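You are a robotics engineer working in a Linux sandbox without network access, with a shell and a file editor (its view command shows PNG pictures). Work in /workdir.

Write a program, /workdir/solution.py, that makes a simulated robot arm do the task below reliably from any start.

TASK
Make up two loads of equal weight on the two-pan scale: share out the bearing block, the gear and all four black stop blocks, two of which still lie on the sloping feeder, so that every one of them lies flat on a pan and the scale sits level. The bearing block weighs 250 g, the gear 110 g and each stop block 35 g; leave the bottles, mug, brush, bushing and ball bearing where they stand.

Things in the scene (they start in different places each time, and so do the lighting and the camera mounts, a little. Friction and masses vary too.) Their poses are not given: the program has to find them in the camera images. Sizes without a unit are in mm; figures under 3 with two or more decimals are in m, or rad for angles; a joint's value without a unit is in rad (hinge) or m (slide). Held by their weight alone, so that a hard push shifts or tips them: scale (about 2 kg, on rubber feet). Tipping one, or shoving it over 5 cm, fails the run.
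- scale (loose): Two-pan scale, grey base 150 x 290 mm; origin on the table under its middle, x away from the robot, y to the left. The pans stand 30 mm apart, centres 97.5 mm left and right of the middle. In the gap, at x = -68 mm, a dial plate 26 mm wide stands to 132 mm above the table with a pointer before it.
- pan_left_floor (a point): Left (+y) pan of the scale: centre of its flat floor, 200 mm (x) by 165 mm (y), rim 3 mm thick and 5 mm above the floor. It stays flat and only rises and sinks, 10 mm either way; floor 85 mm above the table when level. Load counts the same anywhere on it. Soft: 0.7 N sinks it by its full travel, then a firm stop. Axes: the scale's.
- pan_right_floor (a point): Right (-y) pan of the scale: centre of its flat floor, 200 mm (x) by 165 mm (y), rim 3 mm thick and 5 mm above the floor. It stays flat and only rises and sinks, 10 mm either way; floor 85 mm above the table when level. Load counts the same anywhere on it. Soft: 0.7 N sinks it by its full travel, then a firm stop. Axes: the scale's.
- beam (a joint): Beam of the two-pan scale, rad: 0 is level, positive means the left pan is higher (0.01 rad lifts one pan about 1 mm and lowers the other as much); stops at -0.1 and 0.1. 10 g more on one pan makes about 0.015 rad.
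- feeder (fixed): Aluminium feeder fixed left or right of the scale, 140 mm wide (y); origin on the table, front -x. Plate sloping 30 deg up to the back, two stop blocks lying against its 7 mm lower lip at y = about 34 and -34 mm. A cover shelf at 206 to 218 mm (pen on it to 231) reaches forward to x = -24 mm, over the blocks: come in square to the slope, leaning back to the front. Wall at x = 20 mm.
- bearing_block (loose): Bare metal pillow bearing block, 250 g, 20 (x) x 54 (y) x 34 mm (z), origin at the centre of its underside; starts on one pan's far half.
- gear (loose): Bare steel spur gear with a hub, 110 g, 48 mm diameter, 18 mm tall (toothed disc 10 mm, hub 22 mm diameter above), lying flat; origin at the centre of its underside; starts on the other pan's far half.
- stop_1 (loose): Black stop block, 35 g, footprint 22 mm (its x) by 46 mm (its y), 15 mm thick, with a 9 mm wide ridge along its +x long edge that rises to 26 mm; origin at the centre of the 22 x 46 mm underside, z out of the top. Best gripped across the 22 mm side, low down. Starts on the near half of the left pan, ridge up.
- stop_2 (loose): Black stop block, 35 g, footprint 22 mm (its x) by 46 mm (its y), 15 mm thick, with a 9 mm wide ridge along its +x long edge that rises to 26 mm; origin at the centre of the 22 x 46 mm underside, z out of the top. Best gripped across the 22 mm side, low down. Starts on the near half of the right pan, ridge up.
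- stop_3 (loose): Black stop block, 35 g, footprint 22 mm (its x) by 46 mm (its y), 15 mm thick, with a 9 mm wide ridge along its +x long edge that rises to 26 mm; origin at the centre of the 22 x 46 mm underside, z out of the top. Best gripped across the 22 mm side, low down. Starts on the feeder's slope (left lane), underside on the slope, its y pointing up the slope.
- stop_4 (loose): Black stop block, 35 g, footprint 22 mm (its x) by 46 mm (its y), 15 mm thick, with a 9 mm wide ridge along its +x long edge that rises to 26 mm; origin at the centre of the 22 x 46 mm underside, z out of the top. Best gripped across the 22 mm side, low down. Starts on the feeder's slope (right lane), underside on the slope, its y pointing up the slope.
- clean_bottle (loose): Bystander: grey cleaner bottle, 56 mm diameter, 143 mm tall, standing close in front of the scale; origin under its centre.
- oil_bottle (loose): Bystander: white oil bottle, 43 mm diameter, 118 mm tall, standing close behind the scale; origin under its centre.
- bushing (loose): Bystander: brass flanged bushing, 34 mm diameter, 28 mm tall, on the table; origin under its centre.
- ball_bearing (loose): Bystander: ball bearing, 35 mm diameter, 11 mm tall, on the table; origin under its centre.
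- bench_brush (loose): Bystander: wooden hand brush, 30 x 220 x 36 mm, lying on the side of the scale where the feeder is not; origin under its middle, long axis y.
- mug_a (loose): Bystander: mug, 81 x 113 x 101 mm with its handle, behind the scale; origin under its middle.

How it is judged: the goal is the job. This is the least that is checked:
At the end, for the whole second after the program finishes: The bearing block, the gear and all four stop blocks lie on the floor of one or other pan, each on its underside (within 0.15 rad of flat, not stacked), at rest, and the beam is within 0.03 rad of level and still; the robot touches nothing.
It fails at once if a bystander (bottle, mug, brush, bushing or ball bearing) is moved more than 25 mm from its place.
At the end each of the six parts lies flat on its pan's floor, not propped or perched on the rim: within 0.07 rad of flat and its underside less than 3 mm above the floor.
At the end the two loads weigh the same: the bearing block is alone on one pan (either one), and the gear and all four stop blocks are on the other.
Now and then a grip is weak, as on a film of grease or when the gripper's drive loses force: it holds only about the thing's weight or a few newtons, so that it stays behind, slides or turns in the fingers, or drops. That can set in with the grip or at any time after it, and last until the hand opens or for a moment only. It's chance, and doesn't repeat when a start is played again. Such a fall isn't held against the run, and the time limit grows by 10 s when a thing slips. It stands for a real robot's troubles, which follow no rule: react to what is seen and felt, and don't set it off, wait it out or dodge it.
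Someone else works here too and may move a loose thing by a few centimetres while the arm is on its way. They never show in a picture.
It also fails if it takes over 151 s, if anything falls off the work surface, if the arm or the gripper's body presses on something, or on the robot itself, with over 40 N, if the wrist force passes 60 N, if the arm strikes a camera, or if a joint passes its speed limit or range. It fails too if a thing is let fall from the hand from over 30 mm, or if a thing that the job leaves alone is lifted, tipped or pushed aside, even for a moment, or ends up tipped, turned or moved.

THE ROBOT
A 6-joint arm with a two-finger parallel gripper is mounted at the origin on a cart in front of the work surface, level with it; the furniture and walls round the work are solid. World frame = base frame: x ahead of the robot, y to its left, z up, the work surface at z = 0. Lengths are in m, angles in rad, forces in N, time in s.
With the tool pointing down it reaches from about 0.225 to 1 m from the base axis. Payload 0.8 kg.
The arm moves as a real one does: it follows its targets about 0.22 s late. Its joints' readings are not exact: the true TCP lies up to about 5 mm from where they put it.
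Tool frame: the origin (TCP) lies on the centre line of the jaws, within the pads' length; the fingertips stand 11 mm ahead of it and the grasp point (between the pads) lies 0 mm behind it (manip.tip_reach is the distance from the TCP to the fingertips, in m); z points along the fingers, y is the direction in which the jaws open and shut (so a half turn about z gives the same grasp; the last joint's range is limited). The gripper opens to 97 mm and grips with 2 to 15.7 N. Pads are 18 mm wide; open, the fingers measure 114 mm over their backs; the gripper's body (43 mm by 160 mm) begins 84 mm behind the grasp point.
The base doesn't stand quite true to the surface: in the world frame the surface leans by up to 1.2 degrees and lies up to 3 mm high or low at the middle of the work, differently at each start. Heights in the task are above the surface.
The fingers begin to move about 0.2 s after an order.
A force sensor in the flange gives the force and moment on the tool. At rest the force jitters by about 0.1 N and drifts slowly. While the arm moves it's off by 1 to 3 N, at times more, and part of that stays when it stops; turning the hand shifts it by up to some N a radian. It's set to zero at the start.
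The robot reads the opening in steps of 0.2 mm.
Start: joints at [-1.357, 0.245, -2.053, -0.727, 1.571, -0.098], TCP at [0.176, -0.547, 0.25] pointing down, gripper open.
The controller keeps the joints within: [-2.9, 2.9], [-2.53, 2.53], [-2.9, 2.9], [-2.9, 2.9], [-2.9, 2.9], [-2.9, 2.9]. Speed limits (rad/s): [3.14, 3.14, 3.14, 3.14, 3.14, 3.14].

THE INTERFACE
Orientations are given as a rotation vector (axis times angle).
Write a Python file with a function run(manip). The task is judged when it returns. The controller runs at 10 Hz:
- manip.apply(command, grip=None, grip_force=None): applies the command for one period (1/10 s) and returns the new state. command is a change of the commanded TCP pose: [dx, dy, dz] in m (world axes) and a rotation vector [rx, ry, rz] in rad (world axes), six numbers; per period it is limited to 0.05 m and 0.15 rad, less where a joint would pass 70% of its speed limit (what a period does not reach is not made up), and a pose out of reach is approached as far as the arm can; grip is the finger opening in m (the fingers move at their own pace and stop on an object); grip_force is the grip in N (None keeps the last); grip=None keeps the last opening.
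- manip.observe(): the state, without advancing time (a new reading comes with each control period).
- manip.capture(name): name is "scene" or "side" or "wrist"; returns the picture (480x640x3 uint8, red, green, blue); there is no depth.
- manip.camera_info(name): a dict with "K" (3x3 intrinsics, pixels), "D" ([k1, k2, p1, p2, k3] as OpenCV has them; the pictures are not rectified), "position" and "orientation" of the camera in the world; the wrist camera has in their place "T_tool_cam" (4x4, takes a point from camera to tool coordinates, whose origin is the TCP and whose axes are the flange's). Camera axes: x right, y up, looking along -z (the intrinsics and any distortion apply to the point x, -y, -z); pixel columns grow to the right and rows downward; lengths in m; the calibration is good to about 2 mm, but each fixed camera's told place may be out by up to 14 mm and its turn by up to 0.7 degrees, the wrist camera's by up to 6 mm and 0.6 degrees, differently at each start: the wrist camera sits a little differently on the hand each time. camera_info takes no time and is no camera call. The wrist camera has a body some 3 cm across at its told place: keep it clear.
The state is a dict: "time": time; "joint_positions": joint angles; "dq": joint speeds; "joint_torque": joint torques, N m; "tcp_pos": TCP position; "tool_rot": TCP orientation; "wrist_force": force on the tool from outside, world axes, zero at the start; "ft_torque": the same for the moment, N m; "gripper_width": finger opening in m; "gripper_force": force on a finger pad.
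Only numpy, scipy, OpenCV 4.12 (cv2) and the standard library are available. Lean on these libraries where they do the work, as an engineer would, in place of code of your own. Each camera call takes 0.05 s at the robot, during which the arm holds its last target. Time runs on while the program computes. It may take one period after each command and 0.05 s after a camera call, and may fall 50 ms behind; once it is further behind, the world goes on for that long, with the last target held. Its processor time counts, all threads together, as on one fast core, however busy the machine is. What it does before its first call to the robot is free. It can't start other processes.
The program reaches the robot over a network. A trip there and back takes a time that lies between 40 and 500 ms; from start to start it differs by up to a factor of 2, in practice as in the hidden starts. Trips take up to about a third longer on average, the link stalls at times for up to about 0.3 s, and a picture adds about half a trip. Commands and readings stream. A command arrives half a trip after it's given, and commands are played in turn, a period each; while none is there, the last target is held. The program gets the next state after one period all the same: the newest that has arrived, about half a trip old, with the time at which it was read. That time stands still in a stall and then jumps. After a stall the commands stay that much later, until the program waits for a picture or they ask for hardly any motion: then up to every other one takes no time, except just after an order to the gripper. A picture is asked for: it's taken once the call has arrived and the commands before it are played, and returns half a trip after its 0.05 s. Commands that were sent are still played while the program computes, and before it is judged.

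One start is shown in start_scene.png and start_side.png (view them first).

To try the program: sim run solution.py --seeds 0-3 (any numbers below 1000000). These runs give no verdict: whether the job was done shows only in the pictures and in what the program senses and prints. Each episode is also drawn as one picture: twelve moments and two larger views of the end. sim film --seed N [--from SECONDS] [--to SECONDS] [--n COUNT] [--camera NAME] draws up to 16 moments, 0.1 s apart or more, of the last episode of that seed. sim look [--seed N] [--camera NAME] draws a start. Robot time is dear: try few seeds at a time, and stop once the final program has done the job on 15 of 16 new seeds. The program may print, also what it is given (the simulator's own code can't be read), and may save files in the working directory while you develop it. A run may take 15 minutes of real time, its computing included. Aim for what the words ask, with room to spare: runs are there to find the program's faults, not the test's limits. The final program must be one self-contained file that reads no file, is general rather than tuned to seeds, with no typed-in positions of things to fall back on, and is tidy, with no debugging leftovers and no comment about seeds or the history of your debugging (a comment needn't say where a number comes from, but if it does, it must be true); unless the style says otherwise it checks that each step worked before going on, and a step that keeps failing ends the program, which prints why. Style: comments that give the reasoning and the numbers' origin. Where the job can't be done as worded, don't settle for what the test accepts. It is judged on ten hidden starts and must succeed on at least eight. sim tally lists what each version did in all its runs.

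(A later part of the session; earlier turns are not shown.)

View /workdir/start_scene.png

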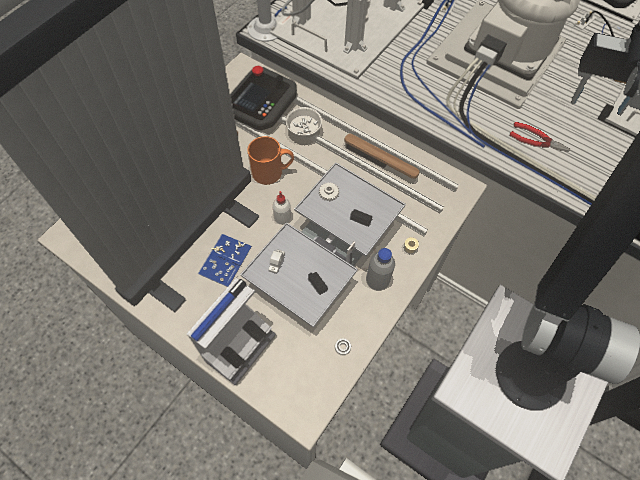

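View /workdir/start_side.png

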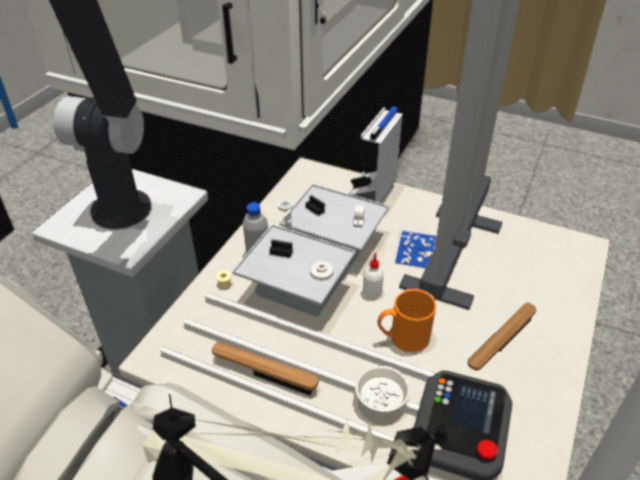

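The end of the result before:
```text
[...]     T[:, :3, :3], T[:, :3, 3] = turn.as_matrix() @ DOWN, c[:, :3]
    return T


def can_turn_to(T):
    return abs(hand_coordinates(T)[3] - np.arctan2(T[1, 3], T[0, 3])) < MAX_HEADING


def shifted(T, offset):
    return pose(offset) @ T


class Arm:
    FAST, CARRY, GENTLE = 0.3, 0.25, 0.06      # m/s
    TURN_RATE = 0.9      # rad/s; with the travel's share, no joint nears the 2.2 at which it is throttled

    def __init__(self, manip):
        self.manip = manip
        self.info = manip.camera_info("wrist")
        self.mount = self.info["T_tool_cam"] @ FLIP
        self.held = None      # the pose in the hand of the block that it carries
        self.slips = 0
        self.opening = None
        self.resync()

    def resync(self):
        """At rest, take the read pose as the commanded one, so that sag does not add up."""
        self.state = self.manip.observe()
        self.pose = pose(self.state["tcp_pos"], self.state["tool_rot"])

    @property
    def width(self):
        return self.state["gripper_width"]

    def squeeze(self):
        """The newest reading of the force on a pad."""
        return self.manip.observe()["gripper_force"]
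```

```bash
cd /workdir && sed -n 620,1340p solution.py
```

```text
        return self.manip.observe()["gripper_force"]

    def step(self, target):
        turn = Rotation.from_matrix(target[:3, :3] @ self.pose[:3, :3].T).as_rotvec()
        self.state = self.manip.apply(np.r_[target[:3, 3] - self.pose[:3, 3], turn],
                                      grip=self.opening, grip_force=GRIP_FORCE)
        self.pose = target
        if self.held is not None and self.width < 5 * MM:      # even the ridge alone is 9 mm wide
            self.held, self.slips = None, self.slips + 1
            self.move((shifted(self.pose, UP * 30 * MM), self.CARRY))      # off whatever lies below
            raise Failure("the block slipped out of the fingers")

    def wait(self, periods):
        for _ in range(periods):
            self.step(self.pose)

    def move(self, *legs):
        """Follow straight legs, each (pose, speed); a 0.3 s moving average rounds the corners."""
        knots, times = [hand_coordinates(self.pose)], [0.0]
        for target, speed in legs:
            knots.append(hand_coordinates(target))
            change = knots[-1] - knots[-2]
            times.append(times[-1] + max(norm(change[:3]) / speed, norm(change[3:]) / self.TURN_RATE, 1e-3))
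        ticks = np.arange(-0.1, times[-1] + 0.3, 0.1)
        path = np.array([np.convolve(np.interp(ticks, times, k), np.ones(3) / 3, "valid")
                         for k in np.transpose(knots)]).T
        for target in hand_poses(path):
            self.step(target)

    def close(self):
        """Close the fingers and wait until they have stopped."""
        self.opening, start, widths = 0.0, self.width, {}
        for _ in range(30):
            self.wait(1)
            widths[self.state["time"]] = self.width      # a stalled link repeats a reading
            recent = list(widths.values())[-2:]
            if len(recent) == 2 and np.ptp(recent) < 0.5 * MM and self.width < start - 2 * MM:
                return

    def open(self, opening):
        self.held, self.opening = None, opening
        self.wait(4)      # 0.2 s until the fingers start, then about 0.14 m/s

    def lower(self, goal, above, by_feel):
        """From about `above` over a pose, line up and go straight down to it.

        By feel, the last 9 mm are crept and the hand backs off from anything that it meets:
        the force is known some 0.7 s late, and at 4 mm/s builds up to about 30 N meanwhile."""
        up, creep = above / norm(above), 0.4 * MM
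        steps = 22 if by_feel else 0
        self.move((shifted(goal, above * 0.85), self.GENTLE), (shifted(goal, up * creep * steps), self.GENTLE))
        if by_feel:
            self.wait(5)
            unloaded = self.state["wrist_force"]
            for k in range(steps + 7):
                self.step(shifted(goal, up * creep * max(steps - 1 - k, 0)))
                if (self.state["wrist_force"] - unloaded) @ up > 5:
                    self.move((shifted(self.pose, up * 4 * MM), self.GENTLE))
                    break
        self.wait(2)

    def picture(self):
        self.wait(4)      # the arm trails its target by 0.22 s
        picture = self.manip.capture("wrist")
        self.resync()
        return picture

    def look(self, picture=None):
        """A wrist view with the fingers and their carriages masked out."""
        picture = self.picture() if picture is None else picture
        view = View(picture, self.info, self.pose @ self.mount)
        for side in (1, -1):
            inner = self.width / 2 / MM
            finger = np.vstack([grid([-9, 9], side * (inner + np.array([0, 8.5])), [11]),
                                grid([-11, 13], side * (inner + np.array([0, 14])), [-70])])
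            carriage = grid([-18, 18], side * (inner + np.array([-8, 40])), [-68, -84])
            view.paint(view.hidden, [transform(self.pose, finger * MM), transform(self.pose, carriage * MM)], 3)
        return view

    def skin(self, opening, held=None):
        """Spheres (x, y, z, radius) in the tool frame that stand for the hand and its load."""
        half = opening / 2 / MM
        fingers = grid([-9, 0, 9], [-half - 8.5, -half, half, half + 8.5], [11, 1, -12, -30, -50], [0])
        carriages = grid([-18, 18], [-half - 35, -half, half, half + 35], [-68], [3])
        body = grid([-21.5, 21.5], np.linspace(-80, 80, 9), [-84, -110, -140], [3])
        wrist = grid([0], [0], [-180, -240, -300], [50])
        spheres = [np.vstack([fingers, carriages, body, wrist]) * MM, [[*self.mount[:3, 3], 20 * MM]]]
        if held is not None:
            spheres.append(block_skin(held))
        return np.vstack(spheres)


def block_skin(T):
    """A stop block at a pose, as spheres of no radius."""
    return np.c_[transform(T, STOP_SKIN), np.zeros(len(STOP_SKIN))]


def obstacle(frame, xs, ys, zs, margin):
    """A box given in mm in a frame, to be kept margin mm away from."""
    bounds = np.array([xs, ys, zs]) * MM
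    return inv(frame @ pose(bounds.mean(axis=1))), np.ptp(bounds, axis=1) / 2, margin * MM


def clearance(poses, skin, obstacles):
    """For each hand pose, the room left beyond the obstacles' margins."""
    poses = np.reshape(poses, (-1, 4, 4))
    room = np.full(len(poses), np.inf)
    for to_box, half, margin in obstacles:
        beyond = abs(transform(to_box @ poses, skin[:, :3])) - half
        distance = norm(np.maximum(beyond, 0), axis=2) + np.minimum(beyond.max(axis=2), 0)
        room = np.minimum(room, (distance - skin[:, 3]).min(axis=1) - margin)
    return room


def find_small_bystander(view, block):
    """Obstacles for the bushing or the ball bearing (both 35 mm across) if near a block on the table."""
    step, half = 2 * MM, np.array([0.03, 0.03])
    frame = pose(transform(block.pose, STOP_CENTRE))
    top, covered = (view.top_view(image, frame, half + 0.07, step)
                    for image in (view.blueness, view.covered([block], 5)))
    odd = np.clip(abs(top - np.median(top)) / 0.02, 0, 1) * (covered == 0)
    score, T = match_shape(odd, step, lambda x, y: ringed(np.hypot(x, y) - 17 * MM, 3 * MM, 8 * MM), half, [0])
    return [obstacle(frame @ T, (-8, 8), (-8, 8), (-10, 8), 15)] if score > 0.55 else []


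# ---------------------------------------------------------------------------- the job

MAX_TILT = 52 * DEG          # a quarter turn of a block takes 45 degrees each way
TIP_GAP = 6.0 * MM           # the arm gives only 0.1 mm per N, and heights are good to 2 mm
PICK_SLACK, PLACE_SLACK = 22 * MM, 12 * MM      # opening beyond the block's width
STAND_OFF, HOVER = 34 * MM, 38 * MM             # above a pick and a set-down: both clear the 26 mm ridge
RUN_UP = 15 * MM             # enough travel to take up the joints' backlash
# The last look before setting down is from this high.  A block that drops before it cannot be
# crushed, as the fingertips are still above its ridge; one that drops later stays between them.
LAST_LOOK = 20 * MM
SURVEY_HEIGHT = 0.31         # both pans fill the picture above the fingertips
QUARTERS = [pose(rotvec=UP * k * 90 * DEG) for k in range(4)]
LEVEL = 0.03                 # the task's limit on the beam's angle
MAX_FAILURES = 8
TIME_LIMIT, TIME_PER_SLIP = 151, 10
TIME_PER_ROUND = 14          # about what a round without mishap takes

# held is the block's pose in the hand; width is that of the block between the pads.
Grasp = namedtuple("Grasp", "cost hand held width opening")


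class Job:
    def __init__(self, manip):
        self.arm = Arm(manip)
        self.scale = self.feeder = None
        self.beam = 0.0
        self.target = None        # the gear's side
        self.metal = {}           # side -> pose of the gear or the bearing block
        self.blocks = []          # the stop blocks on the pans
        self.elsewhere = []       # ... and those last seen on the feeder or the table
        self.feeder_fitted = False
        self.failures = 0
        self.small_bystanders = []      # the bushing or ball bearing, if near a fallen block

    def say(self, text):
        print(f"{self.arm.state['time']:6.1f} s  {text}")

    # ------------------------------------------------------------------ the cell

    def pan(self, side):
        return Surface(side, pan_frame(self.scale, self.beam, side), PAN_HALF)

    def pans(self):
        return [self.pan(LEFT), self.pan(RIGHT)]

    def set_scale(self, scale, beam):
        """Take a new pose of the scale; what lies on the pans goes along."""
        old = {side: inv(self.pan(side).frame) for side in self.metal}
        self.scale, self.beam = scale, beam
        moved = {side: self.pan(side).frame @ old[side] for side in old}
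        self.metal = {side: moved[side] @ T for side, T in self.metal.items()}
        self.blocks = [Block(moved[b.surface.name] @ b.pose, b.support, self.pan(b.surface.name))
                       for b in self.blocks]

    def settled_beam(self, added=None):
        """The beam's angle under the present loads, with one more block on the side `added`."""
        sides = [b.surface.name for b in self.blocks] + [added]
        surplus = sides.count(self.target) - sides.count(-self.target)
        lighter = BEARING_GRAMS - GEAR_GRAMS - STOP_GRAMS * surplus
        return self.target * np.clip(lighter * BEAM_PER_GRAM, -BEAM_STOP, BEAM_STOP)

    def surfaces(self):
        """Everything a block may lie on, the upper ones first."""
        plate = self.feeder @ SLOPE @ pose([13 * MM, 0, 0])      # midway between lip and wall
        return [*self.pans(), Surface("feeder", plate, np.array([0.038, 0.07])),
                Surface("table", self.scale, np.array([0.25, 0.42]))]

    def parts(self, without=None, margin=5):
        """The loose parts as obstacles."""
        boxes = [obstacle(b.pose, (-11, 11), (-23, 23), (0, 26), margin) for b in self.blocks + self.elsewhere
                 if b is not without]
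        for side, T in self.metal.items():
            if side == self.target:      # a small box with a wide margin is nearly round
                boxes.append(obstacle(T, (-8, 8), (-8, 8), (-10, 4), 16 + margin))
            else:
                boxes.append(obstacle(T, (-10, 10), (-27, 27), (0, 34), 3 + margin))
        return boxes

    def fixtures(self):
        """What stands round the pans.  The bottles, the mug and the partition are not located:
        the hand keeps out of the strips in front of and behind the scale where they stand."""
        return [*self.small_bystanders,
                obstacle(self.scale, (-76, -62), (-13, 13), (0, 132), 8),          # dial
                obstacle(self.scale, (-200, -115), (-80, 80), (0, 143), 10),       # cleaner bottle
                obstacle(self.scale, (115, 300), (-200, 80), (0, 118), 10),        # oil bottle, mug
                obstacle(self.scale, (200, 400), (-500, 500), (0, 900), 0),        # partition
                obstacle(self.feeder, (-24, 26), (-70, 70), (206, 231), 12),       # shelf and pen
                obstacle(self.feeder, (20, 26), (-70, 70), (0, 218), 10)]          # wall

    def floors(self, without=None):
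        """The pans' rims and what the parts lie on, but for the surface named."""
        boxes = {"table": obstacle(self.scale, (-500, 500), (-600, 600), (-50, 0), 0),
                 "base": obstacle(self.scale, (-75, 75), (-145, 145), (0, 60), 4),
                 "feeder": obstacle(self.feeder @ SLOPE, (-28, 52), (-70, 70), (-45, 0), 2)}
        for pan in self.pans():
            boxes[pan.name] = obstacle(pan.frame, (-100, 100), (-82.5, 82.5), (-12, 0), 2)
            for s in (1, -1):
                boxes[pan.name, "x", s] = obstacle(pan.frame, (97 * s, 100 * s), (-82.5, 82.5), (-8, 5), 2)
                boxes[pan.name, "y", s] = obstacle(pan.frame, (-100, 100), (79.5 * s, 82.5 * s), (-8, 5), 2)
        return [box for name, box in boxes.items() if name != without]

    def in_place(self, block):
        """Flat on the floor of the gear's pan, and on neither the rim nor another part?"""
        if block.surface.name != self.target or block.support < 0.75 or not is_upright(block, 0.07):
            return False
        corners = transform(inv(self.pan(self.target).frame) @ block.pose, STOP_CORNERS)
        return (np.all(abs(corners[:, :2]) < PAN_HALF - RIM_WIDTH - 1 * MM)
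                and clearance(np.eye(4), block_skin(block.pose), self.parts(block, -2))[0] > 0)

    # ------------------------------------------------------------------ moving about

    def route(self, start, goal):
        """Legs of the lowest free way between two poses: a block that slips then falls least."""
        opening, held = self.arm.opening or self.arm.width, self.arm.held
        skin = self.arm.skin(opening, held)
        if held is not None:      # a block that slides is caught by its ridge, about 10 mm lower
            skin = np.vstack([skin, block_skin(pose([0, 0, 10 * MM]) @ held)])
        obstacles = self.parts(margin=8) + self.fixtures() + [(T, h, m + 10 * MM) for T, h, m in self.floors()]
        at_start, at_goal = clearance([start, goal], skin, obstacles) - 2 * MM
        if clearance(goal, skin, self.fixtures())[0] < -5 * MM:
            raise Failure("there is no room for the hand")
        a, b = hand_coordinates(start), hand_coordinates(goal)
        speed = Arm.FAST if held is None else Arm.CARRY
        for height in np.r_[-1, np.arange(min(a[2], b[2]), 0.36, 0.01)]:
            up, over = a.copy(), b.copy()
            up[2], over[2] = max(a[2], height), max(b[2], height)
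            sideways = np.r_[up[0], over[1:]]      # leaves the feeder's shelf to one side first
            forwards = np.r_[over[0], up[1], over[2:]]
            for knots in ([a, up, over, b], [a, up, sideways, over, b], [a, up, forwards, over, b]):
                path = np.vstack([np.linspace(p, q, 2 + int(norm((q - p) * [1, 1, 1, .15, .15, .15]) / 0.015))
                                  for p, q in zip(knots, knots[1:])])
                # The ends may lie within the margins, and so may the way right above them.
                from_start, to_goal = (norm(path[:, :2] - end[:2], axis=1) for end in (a, b))
                needed = np.minimum(0, np.minimum(at_start + 0.3 * from_start, at_goal + 0.3 * to_goal))
                if np.all(clearance(hand_poses(path), skin, obstacles) > needed):
                    return [(T, speed) for T in hand_poses(knots[1:])]
        raise Failure("there is no free way for the hand")

    def travel(self, goal):
        self.arm.move(*self.route(self.arm.pose, goal))

    def vantage(self, position, heading):
        """A pose to look straight down from, raised until the hand is clear of everything."""
        poses = hand_poses([[*position[:2], z, heading, 0, 0] for z in np.arange(position[2], 0.36, 0.01)])
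        clear = clearance(poses, self.arm.skin(0.07), self.fixtures()) > 5 * MM
        return poses[np.argmax(clear) if clear.any() else -1]

    def sidestep(self):
        """After a failure, look from a little to one side: glints and shadows then fall elsewhere."""
< truncated lines 275-444 >
...am,
                                         [0.02, 0.02, 0.005, 0.01, 0.01, 0.05, 0.005], (7, 4, 2))
        if support < 0.5 or norm(scale[:3, 3] - self.scale[:3, 3]) > 12 * MM:
            return False
        self.set_scale(scale, beam)
        for block in self.blocks:
            if block.surface.name == side and view.sees(transform(block.pose, STOP_SKIN)).mean() > 0.8:
                now, support = fit_block(view, block.pose, block.surface.frame, LYING_CLOSE_UP, (12, 6, 3, 2))
                if support < 0.5 or apart(now, block.pose) > 8 * MM:
                    return False
        gear = self.metal[self.target]
        gear_top = transform(gear, grid([-20, 0, 20], [-20, 0, 20], [10]) * MM)
        if side == self.target and view.sees(gear_top).all():
            _, now = find_metal(view, self.pan(side).frame, self.blocks, gear=True)
            return norm(now[:2, 3] - gear[:2, 3]) < 8 * MM
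        return True

    # ------------------------------------------------------------------ planning

    def grasps(self, block, rest):
        """The Grasps after which the block can be set down in the given rest."""
        normal = block.surface.frame[:3, 2]
        centre = transform(block.pose, STOP_CENTRE)
        corners = transform(block.pose, STOP_CORNERS)
        tips = grid([-PAD_HALF, PAD_HALF], [0], [TIP_REACH])
        for axis, width in ((0, 22 * MM), (1, 46 * MM)):
            # The jaws stay parallel to the surface; squeezing straightens a block that leans.
            across = block.pose[:3, axis]
            if abs(across @ normal) > 0.5:
                continue
            level = across - (across @ normal) * normal
            level /= norm(level)
            squeezed = pose(centre, np.cross(across, level)) @ pose(-centre) @ block.pose
            final_up = squeezed[:3, :3] @ rest[2, :3]      # the direction that will point up
            for jaws, lean, extra in itertools.product((level, -level), np.arange(-50, 51, 5) * DEG, (0, 3 * MM)):
                ahead = np.cross(jaws, -UP) / norm(np.cross(jaws, -UP))
                hand = pose(centre)
                hand[:3, :3] = np.c_[ahead, jaws, np.cross(ahead, jaws)]
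                hand = hand @ pose(rotvec=[0, lean, 0])
                tilts = np.arccos(np.clip(-np.array([UP, normal, final_up]) @ hand[:3, 2], -1, 1))
                if tilts.max() > MAX_TILT or not can_turn_to(hand):
                    continue
                # Grip at the centroid, where a weak grip feels no moment, but with the
                # fingertips clear of the floor both where the block is set down and here.
                for up, points in ((final_up, transform(squeezed, STOP_CORNERS)), (normal, corners)):
                    low = (transform(hand, tips) @ up).min() - (points @ up).min()
                    hand = shifted(hand, up * max(TIP_GAP + extra - low, 0))
                cost = np.sum(tilts[1:] ** 2) + 0.1 * abs(hand_coordinates(hand)[3]) + 0.3 * axis + 100 * extra
                yield Grasp(cost, hand, inv(hand) @ squeezed, width, width + PICK_SLACK)
                yield Grasp(cost + 0.2, hand, inv(hand) @ squeezed, width, width + PLACE_SLACK)

    def plan_grasp(self, block):
        """The best free grasp for setting the block upright or, failing that, on a side or end."""
        normal = block.surface.frame[:3, 2]
        for rests in (RESTS[:1], RESTS[1:5]):
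            grasps = sorted((g for rest in rests for g in self.grasps(block, rest)), key=lambda g: g.cost)
            if not grasps:
                continue
            for margin in (5, 1):
                # The block itself tells best where its floor is, and the grasps allow for that.
                obstacles = self.parts(block, margin) + self.fixtures() + self.floors(block.surface.name)
                for grasp in grasps:
                    way_in = [shifted(grasp.hand, normal * d) for d in np.linspace(0, STAND_OFF + RUN_UP, 5)]
                    if clearance(way_in, self.arm.skin(grasp.opening), obstacles).min() > 0:
                        return grasp
        raise Failure("there is no room to grip the block")

    def free_spots(self, held, side, lie):
        """Where on a pan the held block can be laid down as `lie`: (hand poses, room at each)."""
        # The gear's pan yields, so aim 2 mm below where it will settle; the other is on its stop.
        aim = -2 * MM if side == self.target else 2 * MM
        floor = pan_frame(self.scale, self.settled_beam(added=side), side) @ pose([0, 0, aim])
        hand = floor @ lie @ inv(held)
        if -hand[2, 2] < np.cos(MAX_TILT + 5 * DEG) or not can_turn_to(hand):
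            return [], []
        # The block stays 9 mm from the rim, and the opened fingertips 3 mm.
        skin = self.arm.skin(self.arm.width + PLACE_SLACK, held)
        low = transform(lie @ inv(held), skin[:, :3])
        reach = np.maximum(abs(transform(lie, STOP_CORNERS)[:, :2]).max(axis=0) + 9 * MM,
                           abs(low[low[:, 2] < 12 * MM, :2]).max(axis=0) + 3 * MM)
        spots = grid(np.arange(-80, 81, 8), np.arange(-56, 57, 7)) * MM
        spots = spots[np.all(abs(spots) + reach < PAN_HALF - RIM_WIDTH, axis=1)]
        hands = np.array([floor @ pose([*spot, 0]) @ lie @ inv(held) for spot in spots])
        room = clearance(hands, skin, self.parts(margin=4))
        hands, room = hands[room > 0], room[room > 0]
        free = np.minimum(*(clearance(shifted(hands, UP * h), skin, self.fixtures()) for h in (0, HOVER))) > 0
        return hands[free], room[free]

    def plan_place(self, held, start):
        """(hand pose, side) for setting the held block down upright on the gear's pan."""
        options = [(hand, room, hand_coordinates(hands[0])[3]) for quarter in QUARTERS
                   for hands, rooms in [self.free_spots(held, self.target, quarter @ RESTS[0])]
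                   for hand, room in zip(hands, rooms)]
        if not options:
            return self.plan_stopover(held), -self.target
        hands, room, heading = map(np.array, zip(*options))
        # The share of all spots that each one would take away from the blocks still to come.
        corners = transform(inv(self.scale) @ hands @ held, STOP_CORNERS)[..., :2]
        low, high = corners.min(axis=1) - 8 * MM, corners.max(axis=1) + 8 * MM
        spoils = np.all((low[:, None] < high) & (low < high[:, None]), axis=2).mean(axis=1)
        to_come = max(STOP_COUNT - 1 - sum(b.surface.name == self.target for b in self.blocks), 0)
        # Prefer a short way, little turning, room round the fingers, and leaving spots free.
        cost = (norm(hands[:, :2, 3] - start[:2, 3], axis=1) + 0.04 * abs(heading - hand_coordinates(start)[3])
                - 8 * np.minimum(room, 8 * MM) + 0.2 * spoils * to_come)
        for block in self.blocks:      # a fallen block needs room for a leaning hand
            if not self.in_place(block):
                cost += 3 * np.maximum(0.09 - norm(hands[:, :2, 3] - block.pose[:2, 3], axis=1), 0)
        return hands[np.argmin(cost)], self.target

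    def plan_stopover(self, held):
        """A block that cannot be set upright in one go is laid on the other, emptier pan,
        where there is most room for the grasp that can do it."""
        pan = self.pan(-self.target)
        obstacles = self.parts() + self.fixtures() + self.floors(pan.name)
        options = []
        for rest, quarter in itertools.product(RESTS[1:5], QUARTERS):
            hands, room = (a[::3] for a in self.free_spots(held, pan.name, quarter @ rest))
            if len(hands):
                grasps = sorted(self.grasps(Block(hands[0] @ held, 1.0, pan), RESTS[0]), key=lambda g: g.cost)
                for grasp in grasps[:4]:
                    then = clearance(hands @ held @ inv(grasp.held), self.arm.skin(grasp.opening), obstacles)
                    options += zip(np.minimum(room, then), hands)
        room, hand = max(options, key=lambda option: option[0], default=(0, None))
        if room <= 0:
            raise Failure("there is no free spot on the pans")
        return hand

    # ------------------------------------------------------------------ handling

    def pick(self, block):
        """Grip the block; returns the direction to lift it in."""
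        arm, views = self.arm, []
        fallen = block.surface.name == "table" or not is_upright(block) or block.support < SURE
        if fallen:
            # One silhouette can fit two ways of lying; a second from another side cannot.
            position = transform(block.pose, STOP_CENTRE) + [-0.03, 0, 0.12]
            self.travel(self.vantage(position, np.sign(self.scale[1, 3] - self.feeder[1, 3]) * 0.8))
            views = [arm.look()]
            block = self.look_again(block, [], views[0])
            if block.surface.name == "table":
                self.small_bystanders = find_small_bystander(views[0], block)
        grasp = self.plan_grasp(block)
        for _ in range(4):
            normal = block.surface.frame[:3, 2]
            height = np.ptp(transform(block.pose, STOP_CORNERS) @ normal)
            above = normal * (STAND_OFF + max(height - 26 * MM, 0))
            arm.opening = grasp.opening
            # The last look is from just above the grasp and on the way down to it, so the
            # arm's errors and backlash are the same in both places.  It also shows whether
            # someone has moved the block meanwhile.
            arm.move(*self.route(arm.pose, shifted(grasp.hand, above + normal * RUN_UP)),
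                     (shifted(grasp.hand, above), Arm.CARRY))
            before, block = block, self.look_again(block, views, arm.look())
            if not fallen and block.surface.name != "feeder" and apart(before.pose, block.pose) > 15 * MM:
                raise Failure("the block has been moved, and the scale may have been too")
            grasp = self.plan_grasp(block)
            if (norm(grasp.hand[:3, 3] + above - arm.pose[:3, 3]) < 10 * MM
                    and turn_between(grasp.hand, arm.pose) < 0.2):
                break
        else:
            raise Failure("the block does not stay where it is seen")

        unloaded = arm.state["wrist_force"]
        arm.opening = grasp.opening
        arm.lower(grasp.hand, above, by_feel=fallen)      # anything may lie beside a fallen block
        arm.close()
        self.forget(block)
        pressing = (arm.state["wrist_force"] - unloaded) @ normal
        if abs(arm.width - grasp.width) > 3 * MM or pressing > 20:
            self.abandon_grip(normal, f"bad grip: {arm.width / MM:.1f} mm wide, pressing down {pressing:.0f} N")
        arm.held = inv(arm.pose) @ grasp.hand @ grasp.held
        return normal

    def abandon_grip(self, normal, why):
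        """Let go of a block that still lies on its surface, back off, and fail the step."""
        arm = self.arm
        arm.open(min(arm.width + PLACE_SLACK, 0.09))
        arm.move((shifted(arm.pose, normal * STAND_OFF), Arm.GENTLE))
        raise Failure(why)

    def carry(self, lift):
        """Bring the held block to just above a free spot; returns the set-down (hand pose, side).

        lift is the normal of the surface that the block lies on, or None if it is in the air."""
        arm = self.arm
        start, legs = arm.pose, []
        if lift is not None:      # straight off the surface first, which clears the feeder's lip
            start = shifted(start, lift * 25 * MM)
            legs = [(start, Arm.GENTLE * 1.5)]
        self.set_scale(self.scale, self.settled_beam())
        for _ in range(3):
            hand, side = self.plan_place(arm.held, start)
            way = self.route(start, shifted(hand, UP * HOVER))
            if legs and arm.squeeze() < GRIP_FORCE / 3:
                self.abandon_grip(lift, "the grip is too weak to lift with")
            arm.move(*legs, *way, (shifted(hand, UP * LAST_LOOK), Arm.GENTLE))
            # Look before setting down: has the block shifted, or someone moved something?
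            view = arm.look()
            held = self.look_in_hand(view)
            slipped = abs(transform(held, STOP_CORNERS) - transform(arm.held, STOP_CORNERS)).max() > 5 * MM
            if slipped:
                self.say("the block has shifted in the fingers")
                arm.held = held
            self.hide_load(view)
            on_scale = inv(self.scale) @ hand
            if not self.pan_unchanged(view, side):
                self.say("the pan does not look as expected; surveying again")
                self.survey()
            elif not slipped:
                return self.scale @ on_scale, side
            start, legs = arm.pose, []
        # Still changing: go by the latest pictures; the next survey checks the outcome.
        hand, side = self.plan_place(arm.held, start)
        self.travel(shifted(hand, UP * HOVER))
        return hand, side

    def set_down(self, hand, side):
        arm, pan = self.arm, self.pan(side)
        lying = inv(pan.frame) @ hand @ arm.held
        lying[2, 3] -= transform(lying, STOP_CORNERS)[:, 2].min()
        # The bearing block's pan is on its stop and does not yield.
        arm.lower(hand, UP * LAST_LOOK, by_feel=side != self.target)
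        arm.open(arm.width + PLACE_SLACK)
        self.blocks.append(Block(pan.frame @ lying, 1.0, pan))
        arm.move((shifted(hand, UP * 15 * MM), Arm.GENTLE), (shifted(hand, UP * (HOVER + 20 * MM)), Arm.CARRY))

    def finished(self):
        """Is everything in place?  If so, a second survey must show the beam level and still."""
        placed = sum(map(self.in_place, self.blocks))
        self.say(f"{placed} of {STOP_COUNT} stop blocks in place, beam at {self.beam:+.3f} rad")
        if placed < STOP_COUNT or self.arm.held is not None:
            return False
        before = self.beam
        self.survey()
        if abs(self.beam) > LEVEL or abs(self.beam - before) > LEVEL / 3:
            raise Failure(f"the beam is not level and still: {self.beam:+.3f} rad")
        return sum(map(self.in_place, self.blocks)) >= STOP_COUNT

    def run(self):
        self.get_bearings()
        rounds = 0
        while self.failures < MAX_FAILURES:
            try:
                rounds += 1
                if rounds > 1:
                    self.survey()
                if self.finished():
                    return
                if self.arm.state["time"] > TIME_LIMIT + TIME_PER_SLIP * self.arm.slips - TIME_PER_ROUND:
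                    break
                lift = self.pick(self.next_block()) if self.arm.held is None else None
                self.set_down(*self.carry(lift))
            except Failure as failure:
                self.failures += 1
                self.say(failure)
        raise Failure("too many steps failed" if self.failures == MAX_FAILURES else "no time for another round")


def run(manip):
    job = Job(manip)
    try:
        job.run()
        job.say("done")
    except Failure as failure:
        job.say(f"giving up: {failure}")
```

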